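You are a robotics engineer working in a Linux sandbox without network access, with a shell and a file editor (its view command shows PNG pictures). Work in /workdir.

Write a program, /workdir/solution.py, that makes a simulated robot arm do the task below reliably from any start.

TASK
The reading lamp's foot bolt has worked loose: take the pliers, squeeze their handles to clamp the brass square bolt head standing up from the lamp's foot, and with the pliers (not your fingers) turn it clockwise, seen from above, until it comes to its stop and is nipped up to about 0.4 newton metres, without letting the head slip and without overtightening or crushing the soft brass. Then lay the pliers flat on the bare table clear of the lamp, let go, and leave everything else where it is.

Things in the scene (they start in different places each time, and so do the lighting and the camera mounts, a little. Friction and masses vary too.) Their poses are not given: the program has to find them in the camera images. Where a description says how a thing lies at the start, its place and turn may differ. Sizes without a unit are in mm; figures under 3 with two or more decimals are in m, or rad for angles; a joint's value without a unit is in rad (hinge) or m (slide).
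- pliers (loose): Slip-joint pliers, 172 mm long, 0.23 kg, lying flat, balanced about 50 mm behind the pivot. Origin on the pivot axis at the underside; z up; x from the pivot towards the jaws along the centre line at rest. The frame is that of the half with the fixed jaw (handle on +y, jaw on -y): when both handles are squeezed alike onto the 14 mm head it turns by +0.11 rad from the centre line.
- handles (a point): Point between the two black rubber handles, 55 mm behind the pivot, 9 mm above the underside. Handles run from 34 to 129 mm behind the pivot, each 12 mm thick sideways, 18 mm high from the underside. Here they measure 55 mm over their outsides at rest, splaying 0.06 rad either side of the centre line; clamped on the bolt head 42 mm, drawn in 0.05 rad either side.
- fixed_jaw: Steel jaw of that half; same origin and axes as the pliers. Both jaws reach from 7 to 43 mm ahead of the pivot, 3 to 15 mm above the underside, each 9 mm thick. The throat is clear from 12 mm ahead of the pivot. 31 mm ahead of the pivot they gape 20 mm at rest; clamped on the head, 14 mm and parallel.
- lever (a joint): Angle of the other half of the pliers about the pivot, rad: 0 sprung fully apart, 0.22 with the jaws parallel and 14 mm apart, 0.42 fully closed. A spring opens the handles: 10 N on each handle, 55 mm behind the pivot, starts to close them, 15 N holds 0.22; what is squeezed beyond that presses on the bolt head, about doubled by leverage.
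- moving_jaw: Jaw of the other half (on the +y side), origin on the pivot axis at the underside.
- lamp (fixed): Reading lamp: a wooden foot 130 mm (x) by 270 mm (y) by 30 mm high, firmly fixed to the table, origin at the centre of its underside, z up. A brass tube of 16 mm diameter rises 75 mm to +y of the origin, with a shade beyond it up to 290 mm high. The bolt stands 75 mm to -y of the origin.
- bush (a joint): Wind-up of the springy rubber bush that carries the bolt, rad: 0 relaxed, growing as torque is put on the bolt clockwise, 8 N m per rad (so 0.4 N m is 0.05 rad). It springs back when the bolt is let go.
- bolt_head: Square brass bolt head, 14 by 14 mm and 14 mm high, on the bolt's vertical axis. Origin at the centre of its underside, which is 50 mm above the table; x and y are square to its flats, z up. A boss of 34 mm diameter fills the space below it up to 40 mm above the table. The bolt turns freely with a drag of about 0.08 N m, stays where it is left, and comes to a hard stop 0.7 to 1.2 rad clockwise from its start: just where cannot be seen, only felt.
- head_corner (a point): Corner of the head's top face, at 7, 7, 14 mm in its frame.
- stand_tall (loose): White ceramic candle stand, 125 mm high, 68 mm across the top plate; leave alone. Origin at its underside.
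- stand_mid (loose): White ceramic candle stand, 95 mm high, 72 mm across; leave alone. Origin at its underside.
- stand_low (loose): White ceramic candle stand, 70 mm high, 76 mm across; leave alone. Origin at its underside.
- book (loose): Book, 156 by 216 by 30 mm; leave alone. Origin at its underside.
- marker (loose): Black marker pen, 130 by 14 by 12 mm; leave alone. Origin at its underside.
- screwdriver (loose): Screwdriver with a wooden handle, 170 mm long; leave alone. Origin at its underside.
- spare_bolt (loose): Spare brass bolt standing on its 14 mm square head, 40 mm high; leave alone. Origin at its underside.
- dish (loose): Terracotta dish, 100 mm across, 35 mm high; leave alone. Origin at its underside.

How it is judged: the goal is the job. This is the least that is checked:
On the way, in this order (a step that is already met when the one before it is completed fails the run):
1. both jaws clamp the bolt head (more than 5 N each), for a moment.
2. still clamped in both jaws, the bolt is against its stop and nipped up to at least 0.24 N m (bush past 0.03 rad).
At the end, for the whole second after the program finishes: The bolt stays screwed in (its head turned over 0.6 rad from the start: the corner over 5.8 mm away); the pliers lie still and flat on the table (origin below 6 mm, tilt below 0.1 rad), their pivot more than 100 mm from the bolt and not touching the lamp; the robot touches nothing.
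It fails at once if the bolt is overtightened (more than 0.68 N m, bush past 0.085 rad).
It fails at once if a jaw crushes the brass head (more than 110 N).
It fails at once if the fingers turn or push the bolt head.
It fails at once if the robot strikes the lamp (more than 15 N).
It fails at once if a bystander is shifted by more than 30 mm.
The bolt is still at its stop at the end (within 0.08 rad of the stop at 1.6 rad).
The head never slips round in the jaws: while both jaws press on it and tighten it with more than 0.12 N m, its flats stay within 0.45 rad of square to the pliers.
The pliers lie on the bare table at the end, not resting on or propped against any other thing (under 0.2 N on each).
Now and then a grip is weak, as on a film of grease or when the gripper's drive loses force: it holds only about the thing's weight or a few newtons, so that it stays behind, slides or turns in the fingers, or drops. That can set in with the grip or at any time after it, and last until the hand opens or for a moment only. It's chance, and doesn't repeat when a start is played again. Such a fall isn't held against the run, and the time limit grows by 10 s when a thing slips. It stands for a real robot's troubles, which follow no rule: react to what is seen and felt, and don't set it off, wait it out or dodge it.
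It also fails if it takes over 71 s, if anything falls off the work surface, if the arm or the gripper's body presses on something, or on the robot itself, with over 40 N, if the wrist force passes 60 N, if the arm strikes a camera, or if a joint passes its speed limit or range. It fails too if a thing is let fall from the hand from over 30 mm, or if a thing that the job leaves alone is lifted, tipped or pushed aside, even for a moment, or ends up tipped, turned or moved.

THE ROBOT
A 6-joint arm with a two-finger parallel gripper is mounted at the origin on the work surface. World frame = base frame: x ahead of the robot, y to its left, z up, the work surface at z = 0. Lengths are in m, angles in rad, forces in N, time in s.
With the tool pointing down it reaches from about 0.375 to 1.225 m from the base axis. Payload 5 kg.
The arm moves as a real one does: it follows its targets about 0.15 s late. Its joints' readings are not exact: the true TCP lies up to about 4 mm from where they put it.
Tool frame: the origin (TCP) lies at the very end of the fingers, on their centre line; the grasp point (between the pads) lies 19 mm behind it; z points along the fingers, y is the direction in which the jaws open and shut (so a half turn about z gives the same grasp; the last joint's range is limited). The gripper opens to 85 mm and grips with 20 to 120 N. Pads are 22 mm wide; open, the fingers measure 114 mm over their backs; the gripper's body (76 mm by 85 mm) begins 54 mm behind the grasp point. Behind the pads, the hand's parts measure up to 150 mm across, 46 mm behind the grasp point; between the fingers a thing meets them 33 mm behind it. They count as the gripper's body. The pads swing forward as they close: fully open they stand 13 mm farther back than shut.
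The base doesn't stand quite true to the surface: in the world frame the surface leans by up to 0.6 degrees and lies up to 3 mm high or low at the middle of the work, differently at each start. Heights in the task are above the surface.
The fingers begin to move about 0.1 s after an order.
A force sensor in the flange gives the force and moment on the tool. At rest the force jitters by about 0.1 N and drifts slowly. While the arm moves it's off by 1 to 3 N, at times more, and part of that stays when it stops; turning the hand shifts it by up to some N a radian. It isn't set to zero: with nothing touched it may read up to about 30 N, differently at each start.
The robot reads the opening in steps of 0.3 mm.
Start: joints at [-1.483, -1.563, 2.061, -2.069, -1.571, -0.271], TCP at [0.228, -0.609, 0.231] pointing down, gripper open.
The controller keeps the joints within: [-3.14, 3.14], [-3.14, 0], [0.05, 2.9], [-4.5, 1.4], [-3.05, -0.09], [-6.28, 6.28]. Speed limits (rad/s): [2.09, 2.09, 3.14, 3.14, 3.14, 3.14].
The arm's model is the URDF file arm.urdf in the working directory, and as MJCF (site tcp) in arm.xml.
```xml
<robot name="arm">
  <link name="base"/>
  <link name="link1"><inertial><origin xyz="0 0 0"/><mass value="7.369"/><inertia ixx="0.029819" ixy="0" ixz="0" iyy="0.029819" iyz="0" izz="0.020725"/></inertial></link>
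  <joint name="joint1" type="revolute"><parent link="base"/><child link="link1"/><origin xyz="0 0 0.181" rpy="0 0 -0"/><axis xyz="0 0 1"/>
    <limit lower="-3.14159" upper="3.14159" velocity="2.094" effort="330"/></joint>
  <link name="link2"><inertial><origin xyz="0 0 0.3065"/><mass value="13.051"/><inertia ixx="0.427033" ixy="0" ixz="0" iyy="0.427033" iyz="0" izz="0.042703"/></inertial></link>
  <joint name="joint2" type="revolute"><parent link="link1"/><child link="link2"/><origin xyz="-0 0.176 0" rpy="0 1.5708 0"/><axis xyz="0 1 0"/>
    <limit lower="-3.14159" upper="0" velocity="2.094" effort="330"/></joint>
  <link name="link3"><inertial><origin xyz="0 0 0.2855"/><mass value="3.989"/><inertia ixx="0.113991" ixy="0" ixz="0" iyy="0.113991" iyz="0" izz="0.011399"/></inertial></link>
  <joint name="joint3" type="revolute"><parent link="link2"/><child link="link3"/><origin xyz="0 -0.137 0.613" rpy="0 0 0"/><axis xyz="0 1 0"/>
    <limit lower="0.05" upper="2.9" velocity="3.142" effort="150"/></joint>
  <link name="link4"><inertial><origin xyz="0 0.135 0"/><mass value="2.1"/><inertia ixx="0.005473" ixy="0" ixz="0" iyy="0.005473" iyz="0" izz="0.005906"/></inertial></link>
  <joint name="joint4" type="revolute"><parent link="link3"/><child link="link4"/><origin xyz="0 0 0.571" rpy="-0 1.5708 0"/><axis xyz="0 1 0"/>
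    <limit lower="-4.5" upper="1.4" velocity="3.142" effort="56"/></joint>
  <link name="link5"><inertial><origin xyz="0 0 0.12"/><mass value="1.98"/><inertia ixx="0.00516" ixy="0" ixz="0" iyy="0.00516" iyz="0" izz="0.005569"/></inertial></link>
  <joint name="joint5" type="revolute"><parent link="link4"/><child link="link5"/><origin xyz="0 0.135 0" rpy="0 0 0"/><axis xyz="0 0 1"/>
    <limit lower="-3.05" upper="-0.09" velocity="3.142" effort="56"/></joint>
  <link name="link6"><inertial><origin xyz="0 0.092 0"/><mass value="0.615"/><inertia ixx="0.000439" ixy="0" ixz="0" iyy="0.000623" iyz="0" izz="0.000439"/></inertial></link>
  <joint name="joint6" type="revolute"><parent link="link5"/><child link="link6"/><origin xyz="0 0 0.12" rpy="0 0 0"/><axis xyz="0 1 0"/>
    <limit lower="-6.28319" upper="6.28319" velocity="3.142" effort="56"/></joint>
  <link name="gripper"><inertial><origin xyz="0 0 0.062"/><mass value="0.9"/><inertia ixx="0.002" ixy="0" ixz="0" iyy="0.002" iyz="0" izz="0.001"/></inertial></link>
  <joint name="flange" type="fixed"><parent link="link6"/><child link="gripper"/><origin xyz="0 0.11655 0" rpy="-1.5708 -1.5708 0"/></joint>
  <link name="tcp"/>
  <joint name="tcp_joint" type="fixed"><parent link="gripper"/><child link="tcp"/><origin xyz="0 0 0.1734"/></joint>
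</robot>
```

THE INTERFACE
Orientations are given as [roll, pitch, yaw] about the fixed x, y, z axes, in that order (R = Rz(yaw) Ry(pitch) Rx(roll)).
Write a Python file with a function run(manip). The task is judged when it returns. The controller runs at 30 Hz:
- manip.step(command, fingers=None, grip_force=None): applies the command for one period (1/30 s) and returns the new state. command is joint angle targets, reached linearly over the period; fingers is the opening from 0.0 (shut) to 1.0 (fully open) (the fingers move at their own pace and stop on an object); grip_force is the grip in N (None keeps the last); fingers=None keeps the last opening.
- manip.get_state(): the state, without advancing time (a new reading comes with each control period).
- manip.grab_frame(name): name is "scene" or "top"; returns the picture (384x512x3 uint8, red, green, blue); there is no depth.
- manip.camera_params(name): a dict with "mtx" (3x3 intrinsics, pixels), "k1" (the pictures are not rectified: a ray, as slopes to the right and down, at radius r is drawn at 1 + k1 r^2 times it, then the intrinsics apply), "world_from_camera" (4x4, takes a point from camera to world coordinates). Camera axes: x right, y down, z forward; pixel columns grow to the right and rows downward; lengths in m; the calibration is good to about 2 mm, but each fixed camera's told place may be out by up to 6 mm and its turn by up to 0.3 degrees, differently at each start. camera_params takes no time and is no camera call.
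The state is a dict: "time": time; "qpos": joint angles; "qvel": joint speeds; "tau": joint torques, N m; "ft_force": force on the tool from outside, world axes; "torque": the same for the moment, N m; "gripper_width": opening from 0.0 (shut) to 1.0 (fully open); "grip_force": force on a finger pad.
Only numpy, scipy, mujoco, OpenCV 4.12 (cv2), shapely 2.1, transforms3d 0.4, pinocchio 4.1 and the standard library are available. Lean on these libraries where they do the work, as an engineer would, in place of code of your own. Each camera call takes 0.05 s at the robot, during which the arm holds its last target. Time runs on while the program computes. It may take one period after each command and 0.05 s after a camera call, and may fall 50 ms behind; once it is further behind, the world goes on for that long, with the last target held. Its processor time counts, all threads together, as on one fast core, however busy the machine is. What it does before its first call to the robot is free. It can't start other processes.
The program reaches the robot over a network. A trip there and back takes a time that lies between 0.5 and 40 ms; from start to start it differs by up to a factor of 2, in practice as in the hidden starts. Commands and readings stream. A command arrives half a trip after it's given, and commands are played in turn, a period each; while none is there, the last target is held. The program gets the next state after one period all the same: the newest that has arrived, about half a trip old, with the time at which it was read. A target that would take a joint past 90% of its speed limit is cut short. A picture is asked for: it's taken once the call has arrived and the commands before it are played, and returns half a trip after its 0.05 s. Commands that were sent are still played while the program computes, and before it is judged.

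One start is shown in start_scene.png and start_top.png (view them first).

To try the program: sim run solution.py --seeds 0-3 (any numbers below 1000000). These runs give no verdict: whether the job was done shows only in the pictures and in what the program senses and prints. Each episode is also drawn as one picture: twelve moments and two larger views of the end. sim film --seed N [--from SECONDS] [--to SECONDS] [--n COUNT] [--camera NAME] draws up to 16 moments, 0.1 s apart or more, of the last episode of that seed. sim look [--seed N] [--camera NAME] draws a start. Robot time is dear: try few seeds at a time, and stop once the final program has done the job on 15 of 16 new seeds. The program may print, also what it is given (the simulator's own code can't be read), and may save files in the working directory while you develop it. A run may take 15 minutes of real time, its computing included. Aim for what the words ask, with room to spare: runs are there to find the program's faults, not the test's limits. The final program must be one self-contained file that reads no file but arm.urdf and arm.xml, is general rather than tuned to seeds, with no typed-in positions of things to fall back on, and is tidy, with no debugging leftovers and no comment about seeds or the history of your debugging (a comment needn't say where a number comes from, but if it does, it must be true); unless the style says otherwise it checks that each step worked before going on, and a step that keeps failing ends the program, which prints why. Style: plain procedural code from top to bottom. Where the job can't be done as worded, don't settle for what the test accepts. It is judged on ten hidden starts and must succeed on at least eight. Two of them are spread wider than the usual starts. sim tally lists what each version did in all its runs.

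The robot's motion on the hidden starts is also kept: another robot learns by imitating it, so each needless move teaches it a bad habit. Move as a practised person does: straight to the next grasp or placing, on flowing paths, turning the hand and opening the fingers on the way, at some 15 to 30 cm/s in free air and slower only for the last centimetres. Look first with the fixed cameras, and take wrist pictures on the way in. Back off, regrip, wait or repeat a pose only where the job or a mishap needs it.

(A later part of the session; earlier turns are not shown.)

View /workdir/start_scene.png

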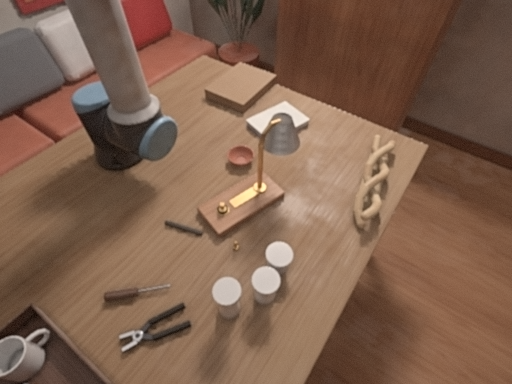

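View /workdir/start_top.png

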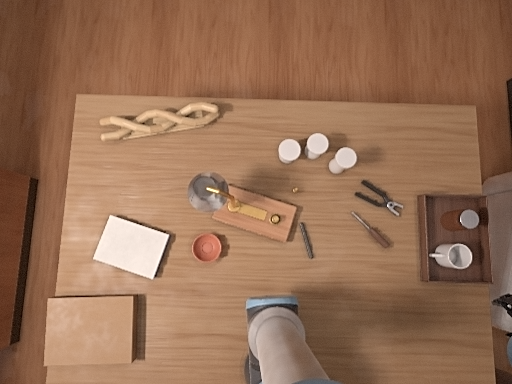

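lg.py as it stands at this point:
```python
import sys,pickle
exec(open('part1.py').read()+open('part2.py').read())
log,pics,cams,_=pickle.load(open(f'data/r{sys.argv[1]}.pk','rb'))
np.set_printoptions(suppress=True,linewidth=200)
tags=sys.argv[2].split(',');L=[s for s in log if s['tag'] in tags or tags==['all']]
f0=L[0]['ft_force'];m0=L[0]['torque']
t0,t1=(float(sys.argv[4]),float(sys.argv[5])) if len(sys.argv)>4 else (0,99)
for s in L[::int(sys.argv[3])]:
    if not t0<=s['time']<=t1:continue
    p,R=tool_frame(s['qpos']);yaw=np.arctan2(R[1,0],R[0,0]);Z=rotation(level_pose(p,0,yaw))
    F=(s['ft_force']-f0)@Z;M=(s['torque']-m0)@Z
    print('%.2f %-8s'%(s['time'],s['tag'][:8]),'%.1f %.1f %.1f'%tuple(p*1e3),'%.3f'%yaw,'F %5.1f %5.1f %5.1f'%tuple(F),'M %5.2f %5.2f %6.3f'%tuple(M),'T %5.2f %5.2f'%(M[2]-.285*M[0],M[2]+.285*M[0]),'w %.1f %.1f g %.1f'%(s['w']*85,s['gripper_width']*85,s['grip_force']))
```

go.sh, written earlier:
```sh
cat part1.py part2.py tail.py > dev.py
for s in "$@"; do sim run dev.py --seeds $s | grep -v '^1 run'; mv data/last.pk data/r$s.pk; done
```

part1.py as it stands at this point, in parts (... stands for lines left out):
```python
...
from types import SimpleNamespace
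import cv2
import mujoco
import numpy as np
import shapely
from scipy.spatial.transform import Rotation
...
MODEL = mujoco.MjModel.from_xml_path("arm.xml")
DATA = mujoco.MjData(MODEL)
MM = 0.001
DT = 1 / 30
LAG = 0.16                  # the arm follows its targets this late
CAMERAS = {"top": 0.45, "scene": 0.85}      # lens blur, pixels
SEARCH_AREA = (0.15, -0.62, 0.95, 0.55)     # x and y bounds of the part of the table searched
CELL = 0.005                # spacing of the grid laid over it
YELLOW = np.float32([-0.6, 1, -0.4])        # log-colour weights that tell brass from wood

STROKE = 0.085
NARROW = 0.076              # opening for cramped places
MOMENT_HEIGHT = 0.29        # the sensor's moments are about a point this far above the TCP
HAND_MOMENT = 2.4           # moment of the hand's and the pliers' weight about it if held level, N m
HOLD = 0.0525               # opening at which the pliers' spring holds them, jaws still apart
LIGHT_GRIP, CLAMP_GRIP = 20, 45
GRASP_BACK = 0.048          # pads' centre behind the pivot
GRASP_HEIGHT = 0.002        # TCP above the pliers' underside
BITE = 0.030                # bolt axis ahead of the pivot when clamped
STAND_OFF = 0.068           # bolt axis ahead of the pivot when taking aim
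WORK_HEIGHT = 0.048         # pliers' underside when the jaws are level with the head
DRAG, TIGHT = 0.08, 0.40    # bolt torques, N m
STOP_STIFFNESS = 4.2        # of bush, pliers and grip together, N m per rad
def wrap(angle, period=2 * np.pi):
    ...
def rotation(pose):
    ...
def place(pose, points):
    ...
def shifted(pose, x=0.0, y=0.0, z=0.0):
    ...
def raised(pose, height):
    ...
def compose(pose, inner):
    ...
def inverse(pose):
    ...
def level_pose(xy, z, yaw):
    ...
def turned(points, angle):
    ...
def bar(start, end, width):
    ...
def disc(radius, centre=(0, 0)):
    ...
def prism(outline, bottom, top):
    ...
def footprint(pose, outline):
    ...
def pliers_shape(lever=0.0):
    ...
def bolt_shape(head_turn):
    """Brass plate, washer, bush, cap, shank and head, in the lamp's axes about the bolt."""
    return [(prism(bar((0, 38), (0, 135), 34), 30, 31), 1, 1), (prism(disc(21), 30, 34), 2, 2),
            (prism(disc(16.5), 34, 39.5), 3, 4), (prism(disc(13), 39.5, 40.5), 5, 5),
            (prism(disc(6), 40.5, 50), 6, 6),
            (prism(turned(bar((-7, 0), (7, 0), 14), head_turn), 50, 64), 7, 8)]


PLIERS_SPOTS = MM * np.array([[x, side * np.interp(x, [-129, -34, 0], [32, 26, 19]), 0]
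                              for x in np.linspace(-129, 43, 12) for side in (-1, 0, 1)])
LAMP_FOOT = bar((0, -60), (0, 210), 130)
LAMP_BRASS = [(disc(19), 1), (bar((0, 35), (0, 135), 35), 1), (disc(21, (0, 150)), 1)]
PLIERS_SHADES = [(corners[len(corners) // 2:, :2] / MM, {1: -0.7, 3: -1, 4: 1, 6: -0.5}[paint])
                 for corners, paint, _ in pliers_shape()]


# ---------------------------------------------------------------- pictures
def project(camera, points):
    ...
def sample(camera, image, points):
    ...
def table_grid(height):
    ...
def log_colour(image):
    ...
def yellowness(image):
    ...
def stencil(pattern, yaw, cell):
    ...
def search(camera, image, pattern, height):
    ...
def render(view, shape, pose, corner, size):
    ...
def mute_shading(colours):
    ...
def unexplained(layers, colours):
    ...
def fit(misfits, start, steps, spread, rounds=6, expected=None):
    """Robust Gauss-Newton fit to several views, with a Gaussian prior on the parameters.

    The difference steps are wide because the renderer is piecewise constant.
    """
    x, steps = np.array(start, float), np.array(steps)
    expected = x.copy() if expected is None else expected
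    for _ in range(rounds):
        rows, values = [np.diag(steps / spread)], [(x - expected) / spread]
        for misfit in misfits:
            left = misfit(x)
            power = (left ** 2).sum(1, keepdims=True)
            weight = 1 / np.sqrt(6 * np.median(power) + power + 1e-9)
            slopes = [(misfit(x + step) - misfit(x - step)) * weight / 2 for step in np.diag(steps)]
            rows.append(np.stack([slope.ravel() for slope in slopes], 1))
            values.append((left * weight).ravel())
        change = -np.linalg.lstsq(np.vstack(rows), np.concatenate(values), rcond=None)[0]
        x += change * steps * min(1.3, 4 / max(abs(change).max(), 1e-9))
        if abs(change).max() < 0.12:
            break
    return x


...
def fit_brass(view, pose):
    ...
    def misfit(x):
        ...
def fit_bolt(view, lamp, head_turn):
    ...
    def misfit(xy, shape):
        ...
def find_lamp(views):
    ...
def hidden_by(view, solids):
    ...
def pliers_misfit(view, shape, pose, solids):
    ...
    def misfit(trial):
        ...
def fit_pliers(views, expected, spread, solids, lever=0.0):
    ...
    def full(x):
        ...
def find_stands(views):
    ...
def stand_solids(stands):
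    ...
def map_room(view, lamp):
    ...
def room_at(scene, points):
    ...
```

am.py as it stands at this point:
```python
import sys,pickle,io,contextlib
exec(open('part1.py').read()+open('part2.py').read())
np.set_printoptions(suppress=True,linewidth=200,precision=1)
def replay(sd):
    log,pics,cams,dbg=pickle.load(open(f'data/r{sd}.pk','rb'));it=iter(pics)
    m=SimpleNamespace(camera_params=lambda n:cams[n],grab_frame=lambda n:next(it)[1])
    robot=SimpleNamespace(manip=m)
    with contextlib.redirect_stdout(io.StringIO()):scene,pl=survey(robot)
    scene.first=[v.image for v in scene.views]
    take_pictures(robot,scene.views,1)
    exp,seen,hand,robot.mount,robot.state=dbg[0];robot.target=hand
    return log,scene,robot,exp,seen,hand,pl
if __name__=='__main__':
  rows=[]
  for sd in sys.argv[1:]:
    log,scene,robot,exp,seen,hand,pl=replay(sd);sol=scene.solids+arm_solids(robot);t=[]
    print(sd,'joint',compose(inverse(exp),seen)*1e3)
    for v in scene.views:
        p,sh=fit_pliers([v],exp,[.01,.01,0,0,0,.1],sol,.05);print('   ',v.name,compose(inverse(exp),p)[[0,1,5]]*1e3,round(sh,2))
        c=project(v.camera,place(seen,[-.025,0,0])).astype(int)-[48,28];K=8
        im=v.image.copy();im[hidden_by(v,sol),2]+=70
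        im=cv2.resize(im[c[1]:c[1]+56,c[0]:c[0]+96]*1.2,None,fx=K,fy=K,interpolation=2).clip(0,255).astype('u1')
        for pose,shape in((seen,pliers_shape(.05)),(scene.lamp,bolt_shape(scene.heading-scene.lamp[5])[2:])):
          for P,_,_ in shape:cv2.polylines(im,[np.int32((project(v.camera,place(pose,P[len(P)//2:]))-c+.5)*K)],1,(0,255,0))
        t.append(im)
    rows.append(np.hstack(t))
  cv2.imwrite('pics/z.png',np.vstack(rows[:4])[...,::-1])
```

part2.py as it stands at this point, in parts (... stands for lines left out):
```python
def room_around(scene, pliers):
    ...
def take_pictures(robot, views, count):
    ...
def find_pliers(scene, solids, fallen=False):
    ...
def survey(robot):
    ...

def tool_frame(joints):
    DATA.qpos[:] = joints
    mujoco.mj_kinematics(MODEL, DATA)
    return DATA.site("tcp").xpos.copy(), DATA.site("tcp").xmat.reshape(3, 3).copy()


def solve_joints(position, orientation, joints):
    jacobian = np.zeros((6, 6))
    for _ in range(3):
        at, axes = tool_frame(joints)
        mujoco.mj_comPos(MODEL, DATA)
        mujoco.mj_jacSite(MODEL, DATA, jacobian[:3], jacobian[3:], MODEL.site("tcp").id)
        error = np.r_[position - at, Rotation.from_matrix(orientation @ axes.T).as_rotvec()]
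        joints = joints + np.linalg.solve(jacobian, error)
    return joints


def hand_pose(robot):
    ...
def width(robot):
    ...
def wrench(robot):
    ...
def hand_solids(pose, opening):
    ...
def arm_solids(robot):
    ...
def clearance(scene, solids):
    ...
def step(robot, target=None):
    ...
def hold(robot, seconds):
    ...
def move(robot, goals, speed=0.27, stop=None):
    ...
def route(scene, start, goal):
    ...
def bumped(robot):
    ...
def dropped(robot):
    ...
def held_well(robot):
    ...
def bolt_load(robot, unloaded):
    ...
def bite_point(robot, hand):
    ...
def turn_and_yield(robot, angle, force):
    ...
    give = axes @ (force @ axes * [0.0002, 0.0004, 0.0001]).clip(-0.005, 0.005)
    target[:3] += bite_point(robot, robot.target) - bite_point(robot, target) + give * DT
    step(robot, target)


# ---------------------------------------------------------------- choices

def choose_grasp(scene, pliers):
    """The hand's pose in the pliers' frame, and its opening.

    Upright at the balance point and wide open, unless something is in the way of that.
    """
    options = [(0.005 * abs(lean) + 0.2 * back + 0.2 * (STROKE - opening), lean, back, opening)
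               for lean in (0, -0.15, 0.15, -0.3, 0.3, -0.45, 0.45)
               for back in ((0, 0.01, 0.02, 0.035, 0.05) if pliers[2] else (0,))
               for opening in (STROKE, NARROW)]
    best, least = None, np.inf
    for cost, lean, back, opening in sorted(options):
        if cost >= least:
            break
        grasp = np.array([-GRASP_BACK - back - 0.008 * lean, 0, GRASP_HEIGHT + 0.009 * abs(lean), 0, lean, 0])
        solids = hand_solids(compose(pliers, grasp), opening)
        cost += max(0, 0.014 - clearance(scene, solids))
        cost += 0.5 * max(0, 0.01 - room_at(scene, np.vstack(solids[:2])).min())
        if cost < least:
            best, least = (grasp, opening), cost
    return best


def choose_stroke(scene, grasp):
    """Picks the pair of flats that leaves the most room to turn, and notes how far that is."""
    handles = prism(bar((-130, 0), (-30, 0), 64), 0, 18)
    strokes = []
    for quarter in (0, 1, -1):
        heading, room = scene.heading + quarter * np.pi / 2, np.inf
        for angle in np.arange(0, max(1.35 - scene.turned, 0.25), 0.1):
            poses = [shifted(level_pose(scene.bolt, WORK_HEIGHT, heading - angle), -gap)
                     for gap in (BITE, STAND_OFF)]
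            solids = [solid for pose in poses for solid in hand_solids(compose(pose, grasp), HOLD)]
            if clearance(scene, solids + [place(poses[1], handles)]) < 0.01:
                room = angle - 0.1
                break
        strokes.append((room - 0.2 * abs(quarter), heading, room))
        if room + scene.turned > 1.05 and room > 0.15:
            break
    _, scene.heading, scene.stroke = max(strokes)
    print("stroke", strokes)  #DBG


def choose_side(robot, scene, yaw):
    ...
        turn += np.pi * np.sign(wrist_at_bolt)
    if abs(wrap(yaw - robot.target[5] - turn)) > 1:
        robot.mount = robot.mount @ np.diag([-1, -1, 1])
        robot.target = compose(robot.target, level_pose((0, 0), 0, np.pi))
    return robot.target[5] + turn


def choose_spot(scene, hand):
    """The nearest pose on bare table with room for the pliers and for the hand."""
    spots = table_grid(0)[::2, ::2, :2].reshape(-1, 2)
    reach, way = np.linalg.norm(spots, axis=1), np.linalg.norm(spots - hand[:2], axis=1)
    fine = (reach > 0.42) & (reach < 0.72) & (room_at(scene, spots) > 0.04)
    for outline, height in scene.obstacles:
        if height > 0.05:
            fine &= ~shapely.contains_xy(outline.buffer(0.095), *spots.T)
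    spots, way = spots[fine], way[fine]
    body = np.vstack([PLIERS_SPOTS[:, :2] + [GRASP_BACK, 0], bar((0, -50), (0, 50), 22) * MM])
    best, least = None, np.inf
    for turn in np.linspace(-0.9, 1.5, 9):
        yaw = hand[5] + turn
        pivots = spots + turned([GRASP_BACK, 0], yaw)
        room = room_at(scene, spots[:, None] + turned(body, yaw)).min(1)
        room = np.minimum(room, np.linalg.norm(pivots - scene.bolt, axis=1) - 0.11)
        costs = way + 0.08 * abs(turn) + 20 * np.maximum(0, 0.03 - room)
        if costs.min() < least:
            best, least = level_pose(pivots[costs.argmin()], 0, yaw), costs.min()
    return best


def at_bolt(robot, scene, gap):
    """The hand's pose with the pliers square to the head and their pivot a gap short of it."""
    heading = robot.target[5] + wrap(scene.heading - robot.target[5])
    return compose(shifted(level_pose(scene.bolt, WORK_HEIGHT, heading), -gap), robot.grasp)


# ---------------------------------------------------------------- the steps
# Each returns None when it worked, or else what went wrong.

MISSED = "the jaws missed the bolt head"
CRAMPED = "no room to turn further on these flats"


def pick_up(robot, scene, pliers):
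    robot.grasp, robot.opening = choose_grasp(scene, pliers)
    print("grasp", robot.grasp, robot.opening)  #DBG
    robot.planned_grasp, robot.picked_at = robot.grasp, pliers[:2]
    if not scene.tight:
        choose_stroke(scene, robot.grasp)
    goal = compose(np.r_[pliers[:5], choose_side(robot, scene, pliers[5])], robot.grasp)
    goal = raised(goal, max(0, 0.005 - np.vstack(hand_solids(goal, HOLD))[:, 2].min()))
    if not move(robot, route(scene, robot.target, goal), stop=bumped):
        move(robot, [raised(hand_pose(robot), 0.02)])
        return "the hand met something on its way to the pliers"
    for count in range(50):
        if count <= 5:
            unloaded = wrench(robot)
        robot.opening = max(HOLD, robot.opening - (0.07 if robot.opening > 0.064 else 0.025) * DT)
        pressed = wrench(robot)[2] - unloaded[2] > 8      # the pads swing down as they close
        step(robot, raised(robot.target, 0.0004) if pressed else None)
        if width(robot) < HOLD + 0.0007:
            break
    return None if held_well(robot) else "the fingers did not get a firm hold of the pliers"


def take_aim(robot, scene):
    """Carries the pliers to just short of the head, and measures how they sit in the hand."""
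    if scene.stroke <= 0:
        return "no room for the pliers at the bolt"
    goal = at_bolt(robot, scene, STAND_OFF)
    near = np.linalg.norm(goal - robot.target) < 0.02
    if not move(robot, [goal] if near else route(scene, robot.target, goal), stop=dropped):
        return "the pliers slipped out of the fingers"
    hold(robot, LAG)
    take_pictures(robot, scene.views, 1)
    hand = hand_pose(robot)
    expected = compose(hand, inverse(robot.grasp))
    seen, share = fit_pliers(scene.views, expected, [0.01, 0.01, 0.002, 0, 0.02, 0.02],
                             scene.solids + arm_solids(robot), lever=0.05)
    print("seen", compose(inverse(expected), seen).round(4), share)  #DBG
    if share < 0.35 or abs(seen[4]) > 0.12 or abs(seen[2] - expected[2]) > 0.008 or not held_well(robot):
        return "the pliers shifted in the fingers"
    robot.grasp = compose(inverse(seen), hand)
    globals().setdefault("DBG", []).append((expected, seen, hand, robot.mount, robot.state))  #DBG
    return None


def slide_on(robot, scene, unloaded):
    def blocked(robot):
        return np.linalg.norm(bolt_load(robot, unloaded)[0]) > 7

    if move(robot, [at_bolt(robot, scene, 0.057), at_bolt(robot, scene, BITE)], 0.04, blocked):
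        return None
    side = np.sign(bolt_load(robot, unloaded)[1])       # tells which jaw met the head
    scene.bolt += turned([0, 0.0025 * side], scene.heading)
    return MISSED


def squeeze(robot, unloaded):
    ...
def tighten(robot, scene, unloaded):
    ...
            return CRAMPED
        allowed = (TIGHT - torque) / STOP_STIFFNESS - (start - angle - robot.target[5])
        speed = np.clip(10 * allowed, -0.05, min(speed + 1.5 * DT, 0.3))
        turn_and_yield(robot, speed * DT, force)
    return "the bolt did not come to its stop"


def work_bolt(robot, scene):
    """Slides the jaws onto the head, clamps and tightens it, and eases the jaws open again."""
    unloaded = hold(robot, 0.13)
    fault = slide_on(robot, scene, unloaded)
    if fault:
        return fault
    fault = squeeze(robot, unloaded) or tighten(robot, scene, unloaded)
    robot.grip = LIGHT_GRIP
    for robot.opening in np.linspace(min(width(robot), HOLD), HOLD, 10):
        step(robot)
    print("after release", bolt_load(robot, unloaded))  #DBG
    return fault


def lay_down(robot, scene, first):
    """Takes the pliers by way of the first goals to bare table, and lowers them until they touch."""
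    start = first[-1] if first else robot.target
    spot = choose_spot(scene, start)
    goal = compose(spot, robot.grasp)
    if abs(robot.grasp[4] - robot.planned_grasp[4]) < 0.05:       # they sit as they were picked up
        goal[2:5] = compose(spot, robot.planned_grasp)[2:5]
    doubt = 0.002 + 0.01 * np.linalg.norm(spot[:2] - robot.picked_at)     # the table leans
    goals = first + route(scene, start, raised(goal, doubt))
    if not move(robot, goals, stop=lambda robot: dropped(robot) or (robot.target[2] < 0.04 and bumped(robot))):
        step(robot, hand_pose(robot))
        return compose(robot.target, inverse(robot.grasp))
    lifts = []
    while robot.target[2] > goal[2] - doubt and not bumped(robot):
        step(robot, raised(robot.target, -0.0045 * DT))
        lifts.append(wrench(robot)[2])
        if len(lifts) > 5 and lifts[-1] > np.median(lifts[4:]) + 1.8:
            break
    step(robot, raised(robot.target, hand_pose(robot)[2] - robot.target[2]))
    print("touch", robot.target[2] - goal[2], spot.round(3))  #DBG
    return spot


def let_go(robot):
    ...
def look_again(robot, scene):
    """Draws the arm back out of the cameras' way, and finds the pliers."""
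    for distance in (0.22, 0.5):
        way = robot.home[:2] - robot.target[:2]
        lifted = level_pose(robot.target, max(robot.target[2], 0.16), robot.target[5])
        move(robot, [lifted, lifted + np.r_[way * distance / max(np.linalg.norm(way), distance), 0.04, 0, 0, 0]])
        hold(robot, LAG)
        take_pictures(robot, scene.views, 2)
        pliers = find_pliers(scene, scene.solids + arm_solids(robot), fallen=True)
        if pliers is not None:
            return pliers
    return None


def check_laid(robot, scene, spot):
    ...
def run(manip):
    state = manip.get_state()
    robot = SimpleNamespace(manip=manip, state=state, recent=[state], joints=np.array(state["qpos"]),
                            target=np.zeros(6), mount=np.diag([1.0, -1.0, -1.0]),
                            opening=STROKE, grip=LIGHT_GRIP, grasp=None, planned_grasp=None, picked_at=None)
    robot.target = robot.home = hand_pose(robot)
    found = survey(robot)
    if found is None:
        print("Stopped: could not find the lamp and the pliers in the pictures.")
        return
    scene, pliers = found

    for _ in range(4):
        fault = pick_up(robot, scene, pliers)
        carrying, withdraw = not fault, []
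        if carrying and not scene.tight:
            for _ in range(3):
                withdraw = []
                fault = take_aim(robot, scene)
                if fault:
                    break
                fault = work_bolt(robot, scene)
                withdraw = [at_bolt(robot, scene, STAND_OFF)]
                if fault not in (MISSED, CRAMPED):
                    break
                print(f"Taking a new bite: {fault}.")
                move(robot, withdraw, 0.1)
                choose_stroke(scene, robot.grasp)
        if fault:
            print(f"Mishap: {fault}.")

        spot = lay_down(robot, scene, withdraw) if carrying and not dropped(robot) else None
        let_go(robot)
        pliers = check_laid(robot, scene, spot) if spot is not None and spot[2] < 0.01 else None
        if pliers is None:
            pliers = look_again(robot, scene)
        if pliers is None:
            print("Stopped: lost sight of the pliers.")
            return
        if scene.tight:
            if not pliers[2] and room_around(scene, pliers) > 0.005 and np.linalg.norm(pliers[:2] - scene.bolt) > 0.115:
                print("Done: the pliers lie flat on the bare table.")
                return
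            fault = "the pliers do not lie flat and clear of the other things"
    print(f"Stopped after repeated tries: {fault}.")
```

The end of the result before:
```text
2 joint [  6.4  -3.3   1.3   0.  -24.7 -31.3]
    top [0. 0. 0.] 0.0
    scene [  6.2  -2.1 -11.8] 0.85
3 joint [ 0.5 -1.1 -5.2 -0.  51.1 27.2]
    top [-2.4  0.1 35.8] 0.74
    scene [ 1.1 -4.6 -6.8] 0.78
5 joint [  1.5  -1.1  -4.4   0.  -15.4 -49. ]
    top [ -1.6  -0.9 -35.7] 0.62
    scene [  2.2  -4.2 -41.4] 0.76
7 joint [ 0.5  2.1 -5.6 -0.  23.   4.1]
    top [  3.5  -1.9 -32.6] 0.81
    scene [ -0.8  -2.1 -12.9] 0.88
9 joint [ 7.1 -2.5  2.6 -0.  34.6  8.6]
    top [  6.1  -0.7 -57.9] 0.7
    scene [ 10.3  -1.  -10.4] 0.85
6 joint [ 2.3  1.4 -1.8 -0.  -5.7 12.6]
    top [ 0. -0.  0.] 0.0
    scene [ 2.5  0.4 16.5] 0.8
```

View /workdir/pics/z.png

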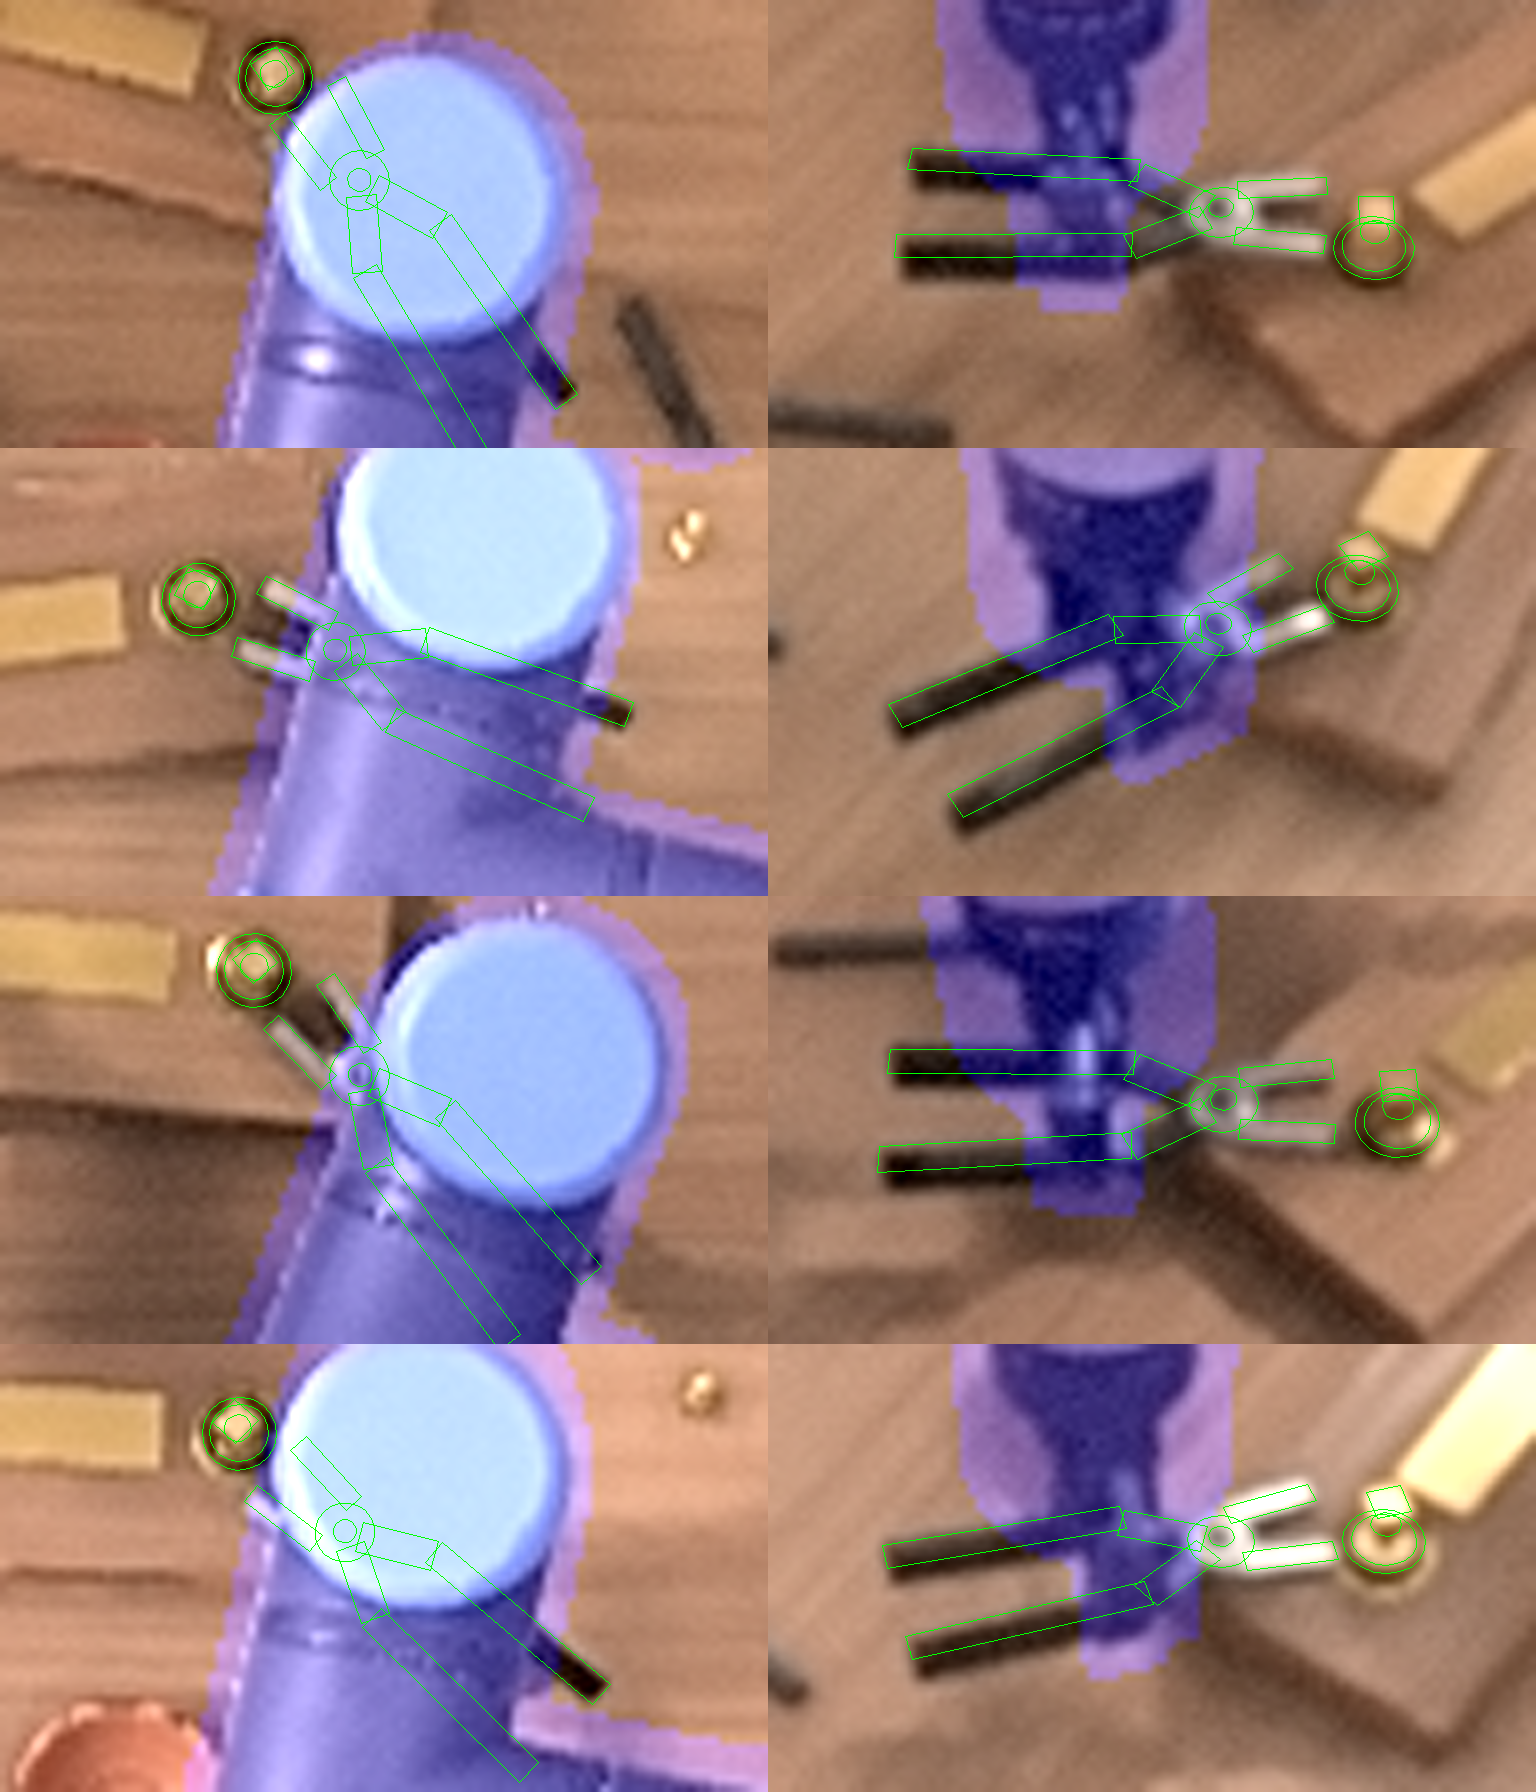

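```bash
cd /workdir; python3 lg.py 5 pick_up 1 | tail -22 | cut -c1-130; python3 - <<'E'
s=open('part1.py').read()
def R(a,b):
    global s
    assert s.count(a)==1,(a,s.count(a)); s=s.replace(a,b)
def F(name,new):
    global s
    a=s.index("def "+name+"(");b=s.index("\n\n\n",a); s=s[:a]+new.strip("\n")+s[b:]
R("weight = 1 / np.sqrt(6","weight = 0.5 / np.sqrt(6")
open('part1.py','w').write(s)
s=open('part2.py').read()
F("arm_solids",'''
def link_solids(joints):
    """Convex solids around the arm's links."""
    tool_frame(joints)
    solids = []
    for link, radius, ends in (("link2", 70, [[0, 0, 0], [0, 0, 0.613]]),
                               ("link3", 55, [[0, 0, 0], [0, 0, 0.571]]),
                               ("link4", 52, [[0, -0.03, 0], [0, 0.135, 0]]),
                               ("link5", 50, [[0, 0, -0.03], [0, 0, 0.12]])):
        body = DATA.body(link)
        ends = np.array(ends) @ body.xmat.reshape(3, 3).T + body.xpos
        solids.append(np.vstack([end + radius * BALL for end in ends]))
    return solids


def in_the_way(robot, scene):
    """The solids that may now hide the pliers from a camera."""
    return scene.solids + hand_solids(hand_pose(robot), width(robot)) + link_solids(robot.state["qpos"])
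''')
s=s.replace("scene.solids + arm_solids(robot)","in_the_way(robot, scene)")
R("def solve_joints(position, orientation, joints):\n    jacobian = np.zeros((6, 6))\n    for _ in range(3):","def solve_joints(position, orientation, joints):\n    jacobian = np.zeros((6, 6))\n    for _ in range(30):")
R("        joints = joints + np.linalg.solve(jacobian, error)\n","""        if abs(error).max() < 1e-6:
            break
        change = np.linalg.solve(jacobian, error)
        joints = joints + change * min(1, 0.4 / abs(change).max())
""")
F("choose_grasp",'''
def jaws_hidden(robot, scene, grasp):
    """The share of the jaws that the arm will hide from the top camera when taking aim."""
    pliers = shifted(level_pose(scene.bolt, WORK_HEIGHT, scene.heading), -STAND_OFF)
    hand = compose(pliers, grasp)
    solids = hand_solids(hand, HOLD) + link_solids(solve_joints(hand[:3], rotation(hand) @ robot.mount, robot.joints))
    jaws = place(pliers, [[x, y, 0.015] for x in (0, 0.022, 0.044) for y in (-0.02, 0.02)])
    camera = scene.views[0].camera
    return np.any([shapely.contains_xy(shapely.multipoints(project(camera, solid)).convex_hull,
                                       project(camera, jaws)) for solid in solids], axis=0).mean()


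def choose_grasp(robot, scene, pliers):
    """The hand's pose in the pliers' frame, and its opening.

    Wide open and at the balance point, leaning back enough to keep the jaws in sight,
    unless something is in the way of that.
    """
    options = []
    for lean in (0, -0.06, -0.12, -0.18, -0.24, -0.34, -0.45, 0.15, 0.3, 0.45):
        grasp = np.array([-GRASP_BACK - 0.008 * lean, 0, GRASP_HEIGHT + 0.009 * abs(lean), 0, lean, 0])
        cost = 0.005 * abs(lean) + (0 if scene.tight else 0.006 * jaws_hidden(robot, scene, grasp))
        options += [(cost + 0.2 * (back + STROKE - opening), grasp - [back, 0, 0, 0, 0, 0], opening)
                    for back in ((0, 0.01, 0.02, 0.035, 0.05) if pliers[2] else (0,))
                    for opening in (STROKE, NARROW)]
    best, least = None, np.inf
    for cost, grasp, opening in sorted(options, key=lambda option: option[0]):
        if cost >= least:
            break
        solids = hand_solids(compose(pliers, grasp), opening)
        cost += max(0, 0.014 - clearance(scene, solids))
        cost += 0.5 * max(0, 0.01 - room_at(scene, np.vstack(solids[:2])).min())
        if cost < least:
            best, least = (grasp, opening), cost
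    return best
''')
R("choose_grasp(scene, pliers)\n","choose_grasp(robot, scene, pliers)\n")
R("    robot.planned_grasp, robot.picked_at = robot.grasp, pliers[:2]\n","    robot.picked_at, robot.aim = pliers[:2], np.zeros(3)\n")
R('''    if abs(robot.grasp[4] - robot.planned_grasp[4]) < 0.05:       # they sit as they were picked up
        goal[2:5] = compose(spot, robot.planned_grasp)[2:5]
''','')
R("planned_grasp=None, picked_at=None","picked_at=None, aim=None")
R("    return compose(shifted(level_pose(scene.bolt, WORK_HEIGHT, heading), -gap), robot.grasp)","    pliers = shifted(level_pose(scene.bolt, WORK_HEIGHT, heading), -gap)\n    return compose(pliers, robot.grasp) + np.r_[robot.aim, 0, 0, 0]")
a=s.index("    hand = hand_pose(robot)\n    expected =");b=s.index("def slide_on")
s=s[:a]+'''    expected = compose(hand_pose(robot), inverse(robot.grasp)) - np.r_[robot.aim, 0, 0, 0]
    seen, share = fit_pliers(scene.views, expected, [0.01, 0.01, 0.003, 0, 0.012, 0.03],
                             in_the_way(robot, scene), lever=0.03)
    print("seen", compose(inverse(expected), seen).round(4), share)  #DBG
    globals().setdefault("DBG", []).append((expected, seen, hand_pose(robot), robot.mount, robot.state))  #DBG
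    mouth = [0.038, 0, 0.009]
    error = place(seen, mouth) - place(expected, mouth)
    if share < 0.45 or abs(seen[4]) > 0.08 or abs(error[2]) > 0.012 or not held_well(robot):
        return "the pliers shifted in the fingers"
    along = rotation(expected)[:, 0]
    slid = error @ along / 2        # lengthwise, the grasp and the cameras are equally to blame
    robot.grasp[0] -= slid
    robot.aim -= error - slid * along
    return None


'''+s[b:]
F("tighten",'''
def sensor_drift(angles, torques, angle):
    """The drift in the torque reading at an angle, from readings taken under the drag alone."""
    terms = np.vander(angles, 3)
    spreads = np.array([0.15, 0.5, 0.015])
    curve = np.linalg.solve(terms.T @ terms + np.diag(0.03 / spreads) ** 2, terms.T @ (torques - DRAG))
    return np.polyval(curve, angle)


def tighten(robot, scene, unloaded):
    """Turns until the torque is reached, never ordering more turn than the stop could take up."""
    start, heading, before = hand_pose(robot)[5], scene.heading, scene.turned
    angles, torques = np.zeros(0), np.zeros(0)
    seated, speed, free_until = width(robot), 0.0, 0.0
    while scene.turned < 1.75 and len(angles) * DT < 12:
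        force, torque = bolt_load(robot, unloaded)
        angle = start - hand_pose(robot)[5]
        scene.heading, scene.turned = heading - angle, before + angle
        seated = min(seated, width(robot))
        if robot.state["grip_force"] < 0.6 * CLAMP_GRIP or not 0.036 < width(robot) < seated + 0.003:
            return "the clamp gave way"
        angles, torques = np.append(angles, angle), np.append(torques, torque)
        free = (angles > max(0.025, free_until - 0.7)) & (angles < free_until - 0.06)
        drift = sensor_drift(angles[free], torques[free], angle)
        torque = torques[-3:].mean() - drift
        if torque < DRAG + 0.09:
            free_until = angle
        if torques[-6:].mean() - drift > TIGHT - 0.02:
            print("turned", angle, "wind", angle - free_until, "end", wrap(scene.heading - scene.lamp[5] - np.pi / 2), "drift", drift, width(robot), robot.state["grip_force"])  #DBG
            return None if scene.turned > 0.4 else "the bolt jammed short of its stop"
        if free_until > scene.stroke:
            return CRAMPED
        allowed = (TIGHT - torque) / STOP_STIFFNESS - (start - angle - robot.target[5])
        speed = np.clip(10 * allowed, -0.05, min(speed + 1.5 * DT, 0.3))
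        turn_and_yield(robot, speed * DT, force)
    return "the bolt did not come to its stop"
''')
F("work_bolt",'''
def work_bolt(robot, scene):
    """Slides the jaws onto the head, clamps and tightens it, and eases the jaws open again.

    The fall in the reading as they open confirms the torque, free of any drift.
    """
    unloaded = hold(robot, 0.1)
    fault = slide_on(robot, scene, unloaded)
    if fault:
        return fault
    fault = squeeze(robot, unloaded) or tighten(robot, scene, unloaded)
    loaded = wrench(robot)
    robot.grip = LIGHT_GRIP
    for opening in np.linspace(min(width(robot) + 0.003, HOLD), HOLD, 10):
        robot.opening = opening
        step(robot)
    if fault:
        return fault
    torque = -bolt_load(robot, loaded)[1]
    print(f"Bolt turned {scene.turned:.2f} rad; torque at the stop {torque:.2f} N m.")
    scene.tight = torque > 0.7 * TIGHT
    return None if scene.tight else SLACK
''')
R('CRAMPED = "no','SLACK = "the torque fell short"\nCRAMPED = "no')
R("(MISSED, CRAMPED)","(MISSED, SLACK, CRAMPED)")
R('''            if clearance(scene, solids + [place(poses[1], handles)]) < 0.01:''','''            wrist = place(compose(poses[1], grasp), [0, 0, MOMENT_HEIGHT])
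            if np.hypot(*wrist[:2]) < WRIST_REACH or clearance(scene, solids + [place(poses[1], handles)]) < 0.01:''')
R("def choose_spot(scene, hand):","def choose_spot(scene, hand, grasp):")
R("choose_spot(scene, start)","choose_spot(scene, start, robot.grasp)")
R("        costs = way + 0.08 * abs(turn) + 20 * np.maximum(0, 0.03 - room)\n","""        wrists = pivots + turned(place(grasp, [0, 0, MOMENT_HEIGHT])[:2], yaw)
        room = np.minimum(room, np.linalg.norm(wrists, axis=1) - WRIST_REACH - 0.03)
        costs = way + 0.08 * abs(turn) + 20 * np.maximum(0, 0.03 - room)
""")
open('part2.py','w').write(s)
s=open('part1.py').read()
R("LAMP_FOOT =","BALL = np.vstack([prism(disc(np.cos(a)), -np.sin(a), np.sin(a)) for a in (0.2, 0.7, 1.2)])\nLAMP_FOOT =")
R("\nSTROKE = 0.085","\nWRIST_REACH = 0.31          # the wrist keeps this far from the base axis\nSTROKE = 0.085")
open('part1.py','w').write(s)
E
sed -i 's/scene.solids+arm_solids(robot)/in_the_way(robot,scene)/' am.py
bash go.sh 5 2 9 11 | grep -v -e drawn -e 'pliers \['
```

```text
4.35 pick_up  424.6 -113.3 2.6 -0.764 F  -0.1  -1.2   0.3 M -0.03 -0.01  0.240 T  0.25  0.23 w 71.0 79.9 g 0.0
4.38 pick_up  424.6 -113.4 2.3 -0.764 F  -0.1  -1.4   0.5 M -0.04 -0.01  0.225 T  0.24  0.21 w 68.7 77.6 g 0.0
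4.42 pick_up  424.7 -113.4 2.2 -0.764 F  -0.1  -1.1   0.6 M -0.01 -0.04  0.205 T  0.21  0.20 w 66.3 75.3 g 0.0
4.45 pick_up  424.7 -113.4 2.1 -0.764 F  -0.2  -1.0   0.7 M -0.00 -0.02  0.226 T  0.23  0.23 w 64.0 73.1 g 0.0
4.48 pick_up  424.7 -113.4 2.1 -0.764 F  -0.2  -1.2   0.5 M -0.03 -0.04  0.218 T  0.23  0.21 w 63.2 70.5 g 0.0
4.52 pick_up  424.7 -113.4 2.0 -0.764 F  -0.1  -1.2   0.7 M -0.01 -0.03  0.223 T  0.23  0.22 w 62.3 68.3 g 0.0
4.55 pick_up  424.7 -113.4 2.0 -0.764 F   0.0  -1.2   0.7 M -0.03 -0.03  0.221 T  0.23  0.21 w 61.5 66.0 g 0.0
4.58 pick_up  424.7 -113.4 2.0 -0.764 F  -0.1  -1.3   0.6 M -0.01 -0.04  0.239 T  0.24  0.24 w 60.7 63.7 g 0.0
4.62 pick_up  424.7 -113.4 2.0 -0.764 F  -0.0  -1.1   0.8 M -0.03 -0.05  0.232 T  0.24  0.22 w 59.8 62.9 g 0.0
4.65 pick_up  424.7 -113.4 2.0 -0.764 F  -0.0  -1.3   0.6 M -0.01 -0.02  0.204 T  0.21  0.20 w 59.0 61.9 g 0.0
4.68 pick_up  424.7 -113.4 2.0 -0.764 F  -0.3  -1.2   0.7 M -0.03 -0.04  0.209 T  0.22  0.20 w 58.2 61.2 g 0.0
4.72 pick_up  424.7 -113.4 2.0 -0.764 F  -0.0  -1.2   0.8 M -0.04 -0.04  0.214 T  0.22  0.20 w 57.3 60.4 g 0.0
4.75 pick_up  424.7 -113.4 2.0 -0.764 F  -0.5   0.6   2.2 M  0.58  0.06  0.198 T  0.03  0.36 w 56.5 59.4 g 1.0
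4.78 pick_up  424.8 -113.4 2.0 -0.764 F  -0.3   2.6   3.8 M  1.06  0.06  0.191 T -0.11  0.49 w 55.7 58.7 g 1.5
4.82 pick_up  424.9 -113.4 2.1 -0.764 F  -0.4   2.9   3.7 M  1.12  0.04  0.174 T -0.15  0.49 w 54.8 57.9 g 1.7
4.85 pick_up  424.9 -113.4 2.1 -0.764 F  -0.3   3.1   4.0 M  1.19  0.02  0.167 T -0.17  0.51 w 54.0 57.1 g 1.7
4.88 pick_up  424.9 -113.4 2.1 -0.764 F  -0.3   2.8   3.8 M  1.11 -0.01  0.179 T -0.14  0.49 w 53.2 56.1 g 1.6
4.92 pick_up  425.0 -113.5 2.1 -0.764 F  -0.1   2.7   3.9 M  1.09 -0.03  0.190 T -0.12  0.50 w 52.5 55.4 g 1.6
4.95 pick_up  425.0 -113.5 2.1 -0.764 F  -0.4   2.9   4.0 M  1.05 -0.03  0.178 T -0.12  0.48 w 52.5 54.6 g 1.8
4.98 pick_up  425.0 -113.5 2.2 -0.764 F  -4.3  -2.1  16.4 M -0.22  1.22  0.141 T  0.21  0.08 w 52.5 53.8 g 12.7
5.02 pick_up  425.0 -113.6 2.2 -0.764 F  -5.4  -1.6  20.8 M -0.18  1.50  0.234 T  0.28  0.18 w 52.5 53.3 g 14.9
5.05 pick_up  425.1 -113.7 2.3 -0.764 F  -6.5  -1.6  19.9 M -0.14  1.82  0.230 T  0.27  0.19 w 52.5 52.8 g 14.4
seed 5: ran (19.9 s, 1.11 s of it while the program computed)
  peaks (forces smoothed over 0.04 s; joint_speed as a share of its limit): {'wrist_N': 18.57, 'joint_speed': 0.42}
  printed:
    lamp [ 0.6102  0.0516  0.      0.      0.     -0.1057] head -0.759843469659921
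    grasp [-0.04752  0.       0.00254  0.      -0.06     0.     ] 0.085
    stroke [(inf, np.float64(0.7052187654950239), inf)]
    seen [ 0.0014 -0.0017 -0.0032  0.     -0.0006 -0.0388] 0.7537589331942427
    shift [-0.0003 -0.0002  0.0001] 0.0399440281030445 44.913009158335626
    turned 1.0222164933324762 wind 0.051908954155428066 end -1.7820599629923972 drift -0.5684645417927878 0.039691217798594844 45.16361317131668
    Bolt turned 1.02 rad; torque at the stop 0.46 N m.
    touch 0.0010971524078188114 [ 0.516 -0.105  0.     0.     0.    -0.317]
    laid [-0.0012 -0.0032 -0.001   0.      0.      0.0036] 0.6217342271171584 0.030984499
    Done: the pliers lie flat on the bare table.
seed 2: ran (21.5 s, 1.12 s of it while the program computed)
  peaks (forces smoothed over 0.04 s; joint_speed as a share of its limit): {'wrist_N': 10.52, 'joint_speed': 0.63}
  printed:
    lamp [ 0.5959  0.1478  0.      0.      0.     -0.2378] head -0.715084598474558
    grasp [-0.04704  0.       0.00308  0.      -0.12     0.     ] 0.085
    stroke [(inf, np.float64(0.6179182416729732), inf)]
    seen [ 0.0053  0.0022 -0.0049  0.     -0.0024 -0.011 ] 0.8162051987727789
    shift [-0.0003 -0.0006  0.    ] 0.039691217798594844 45.307921471539885
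    turned 1.159990679729689 wind 0.05379748971620568 end -1.875075278204247 drift -0.0384176713525274 0.039691217798594844 45.36154665984213
    Bolt turned 1.16 rad; torque at the stop 0.35 N m.
    touch 0.0012957541119840983 [ 0.467  0.048  0.     0.     0.    -6.525]
    laid [-0.0014  0.0042 -0.002   0.      0.      0.0187] 0.7214309328999102 0.027999999
    Done: the pliers lie flat on the bare table.
seed 9: ran (22.97 s, 1.18 s of it while the program computed)
  peaks (forces smoothed over 0.04 s; joint_speed as a share of its limit): {'wrist_N': 13.29, 'joint_speed': 0.46}
  printed:
    lamp [0.5885 0.1542 0.     0.     0.     0.3497] head -0.569030004598457
    grasp [-0.04752  0.       0.00254  0.      -0.06     0.     ] 0.085
    stroke [(inf, np.float64(1.3514982874650703), inf)]
    seen [ 0.0079 -0.0018  0.0013 -0.      0.0017 -0.0094] 0.7969916868560804
    shift [-0.0003  0.0002  0.    ] 0.039691217798594844 45.322210406156955
    turned 1.3476129692470524 wind 0.057984906958770566 end -1.9166429738455095 drift 0.2823886318402488 0.039691217798594844 45.83654472604394
    Bolt turned 1.35 rad; torque at the stop 0.42 N m.
    touch 5.109663471843237e-05 [0.378 0.31  0.    0.    0.    0.004]
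    laid [ 0.0009  0.001  -0.0006  0.      0.      0.0017] 0.6532103384676708 0.03
    Done: the pliers lie flat on the bare table.
seed 11: ran (20.58 s, 1.13 s of it while the program computed)
  peaks (forces smoothed over 0.04 s; joint_speed as a share of its limit): {'wrist_N': 9.99, 'joint_speed': 0.54}
  printed:
    lamp [ 0.4879 -0.0209  0.      0.      0.     -0.1669] head -0.7150112378184088
    grasp [-0.048  0.     0.002  0.     0.     0.   ] 0.076
    stroke [(inf, np.float64(0.6889183716969363), inf)]
    seen [-0.0072  0.0027 -0.0026  0.     -0.0053 -0.0075] 0.7117675127556784
    shift [-0.0003 -0.0004  0.    ] 0.04070245901639344 46.08274765618262
    turned 0.9634594521037938 wind 0.06204699055046614 end -1.6784706899222026 drift 0.06220911970923329 0.04070245901639344 48.018634071049746
    Bolt turned 0.96 rad; torque at the stop 0.38 N m.
    touch 0.00021170099340248223 [ 0.406 -0.233  0.     0.     0.    -6.558]
    laid [-0.0043 -0.0012  0.0007  0.      0.      0.033 ] 0.6841071606324161 0.041968998
    Done: the pliers lie flat on the bare table.
```

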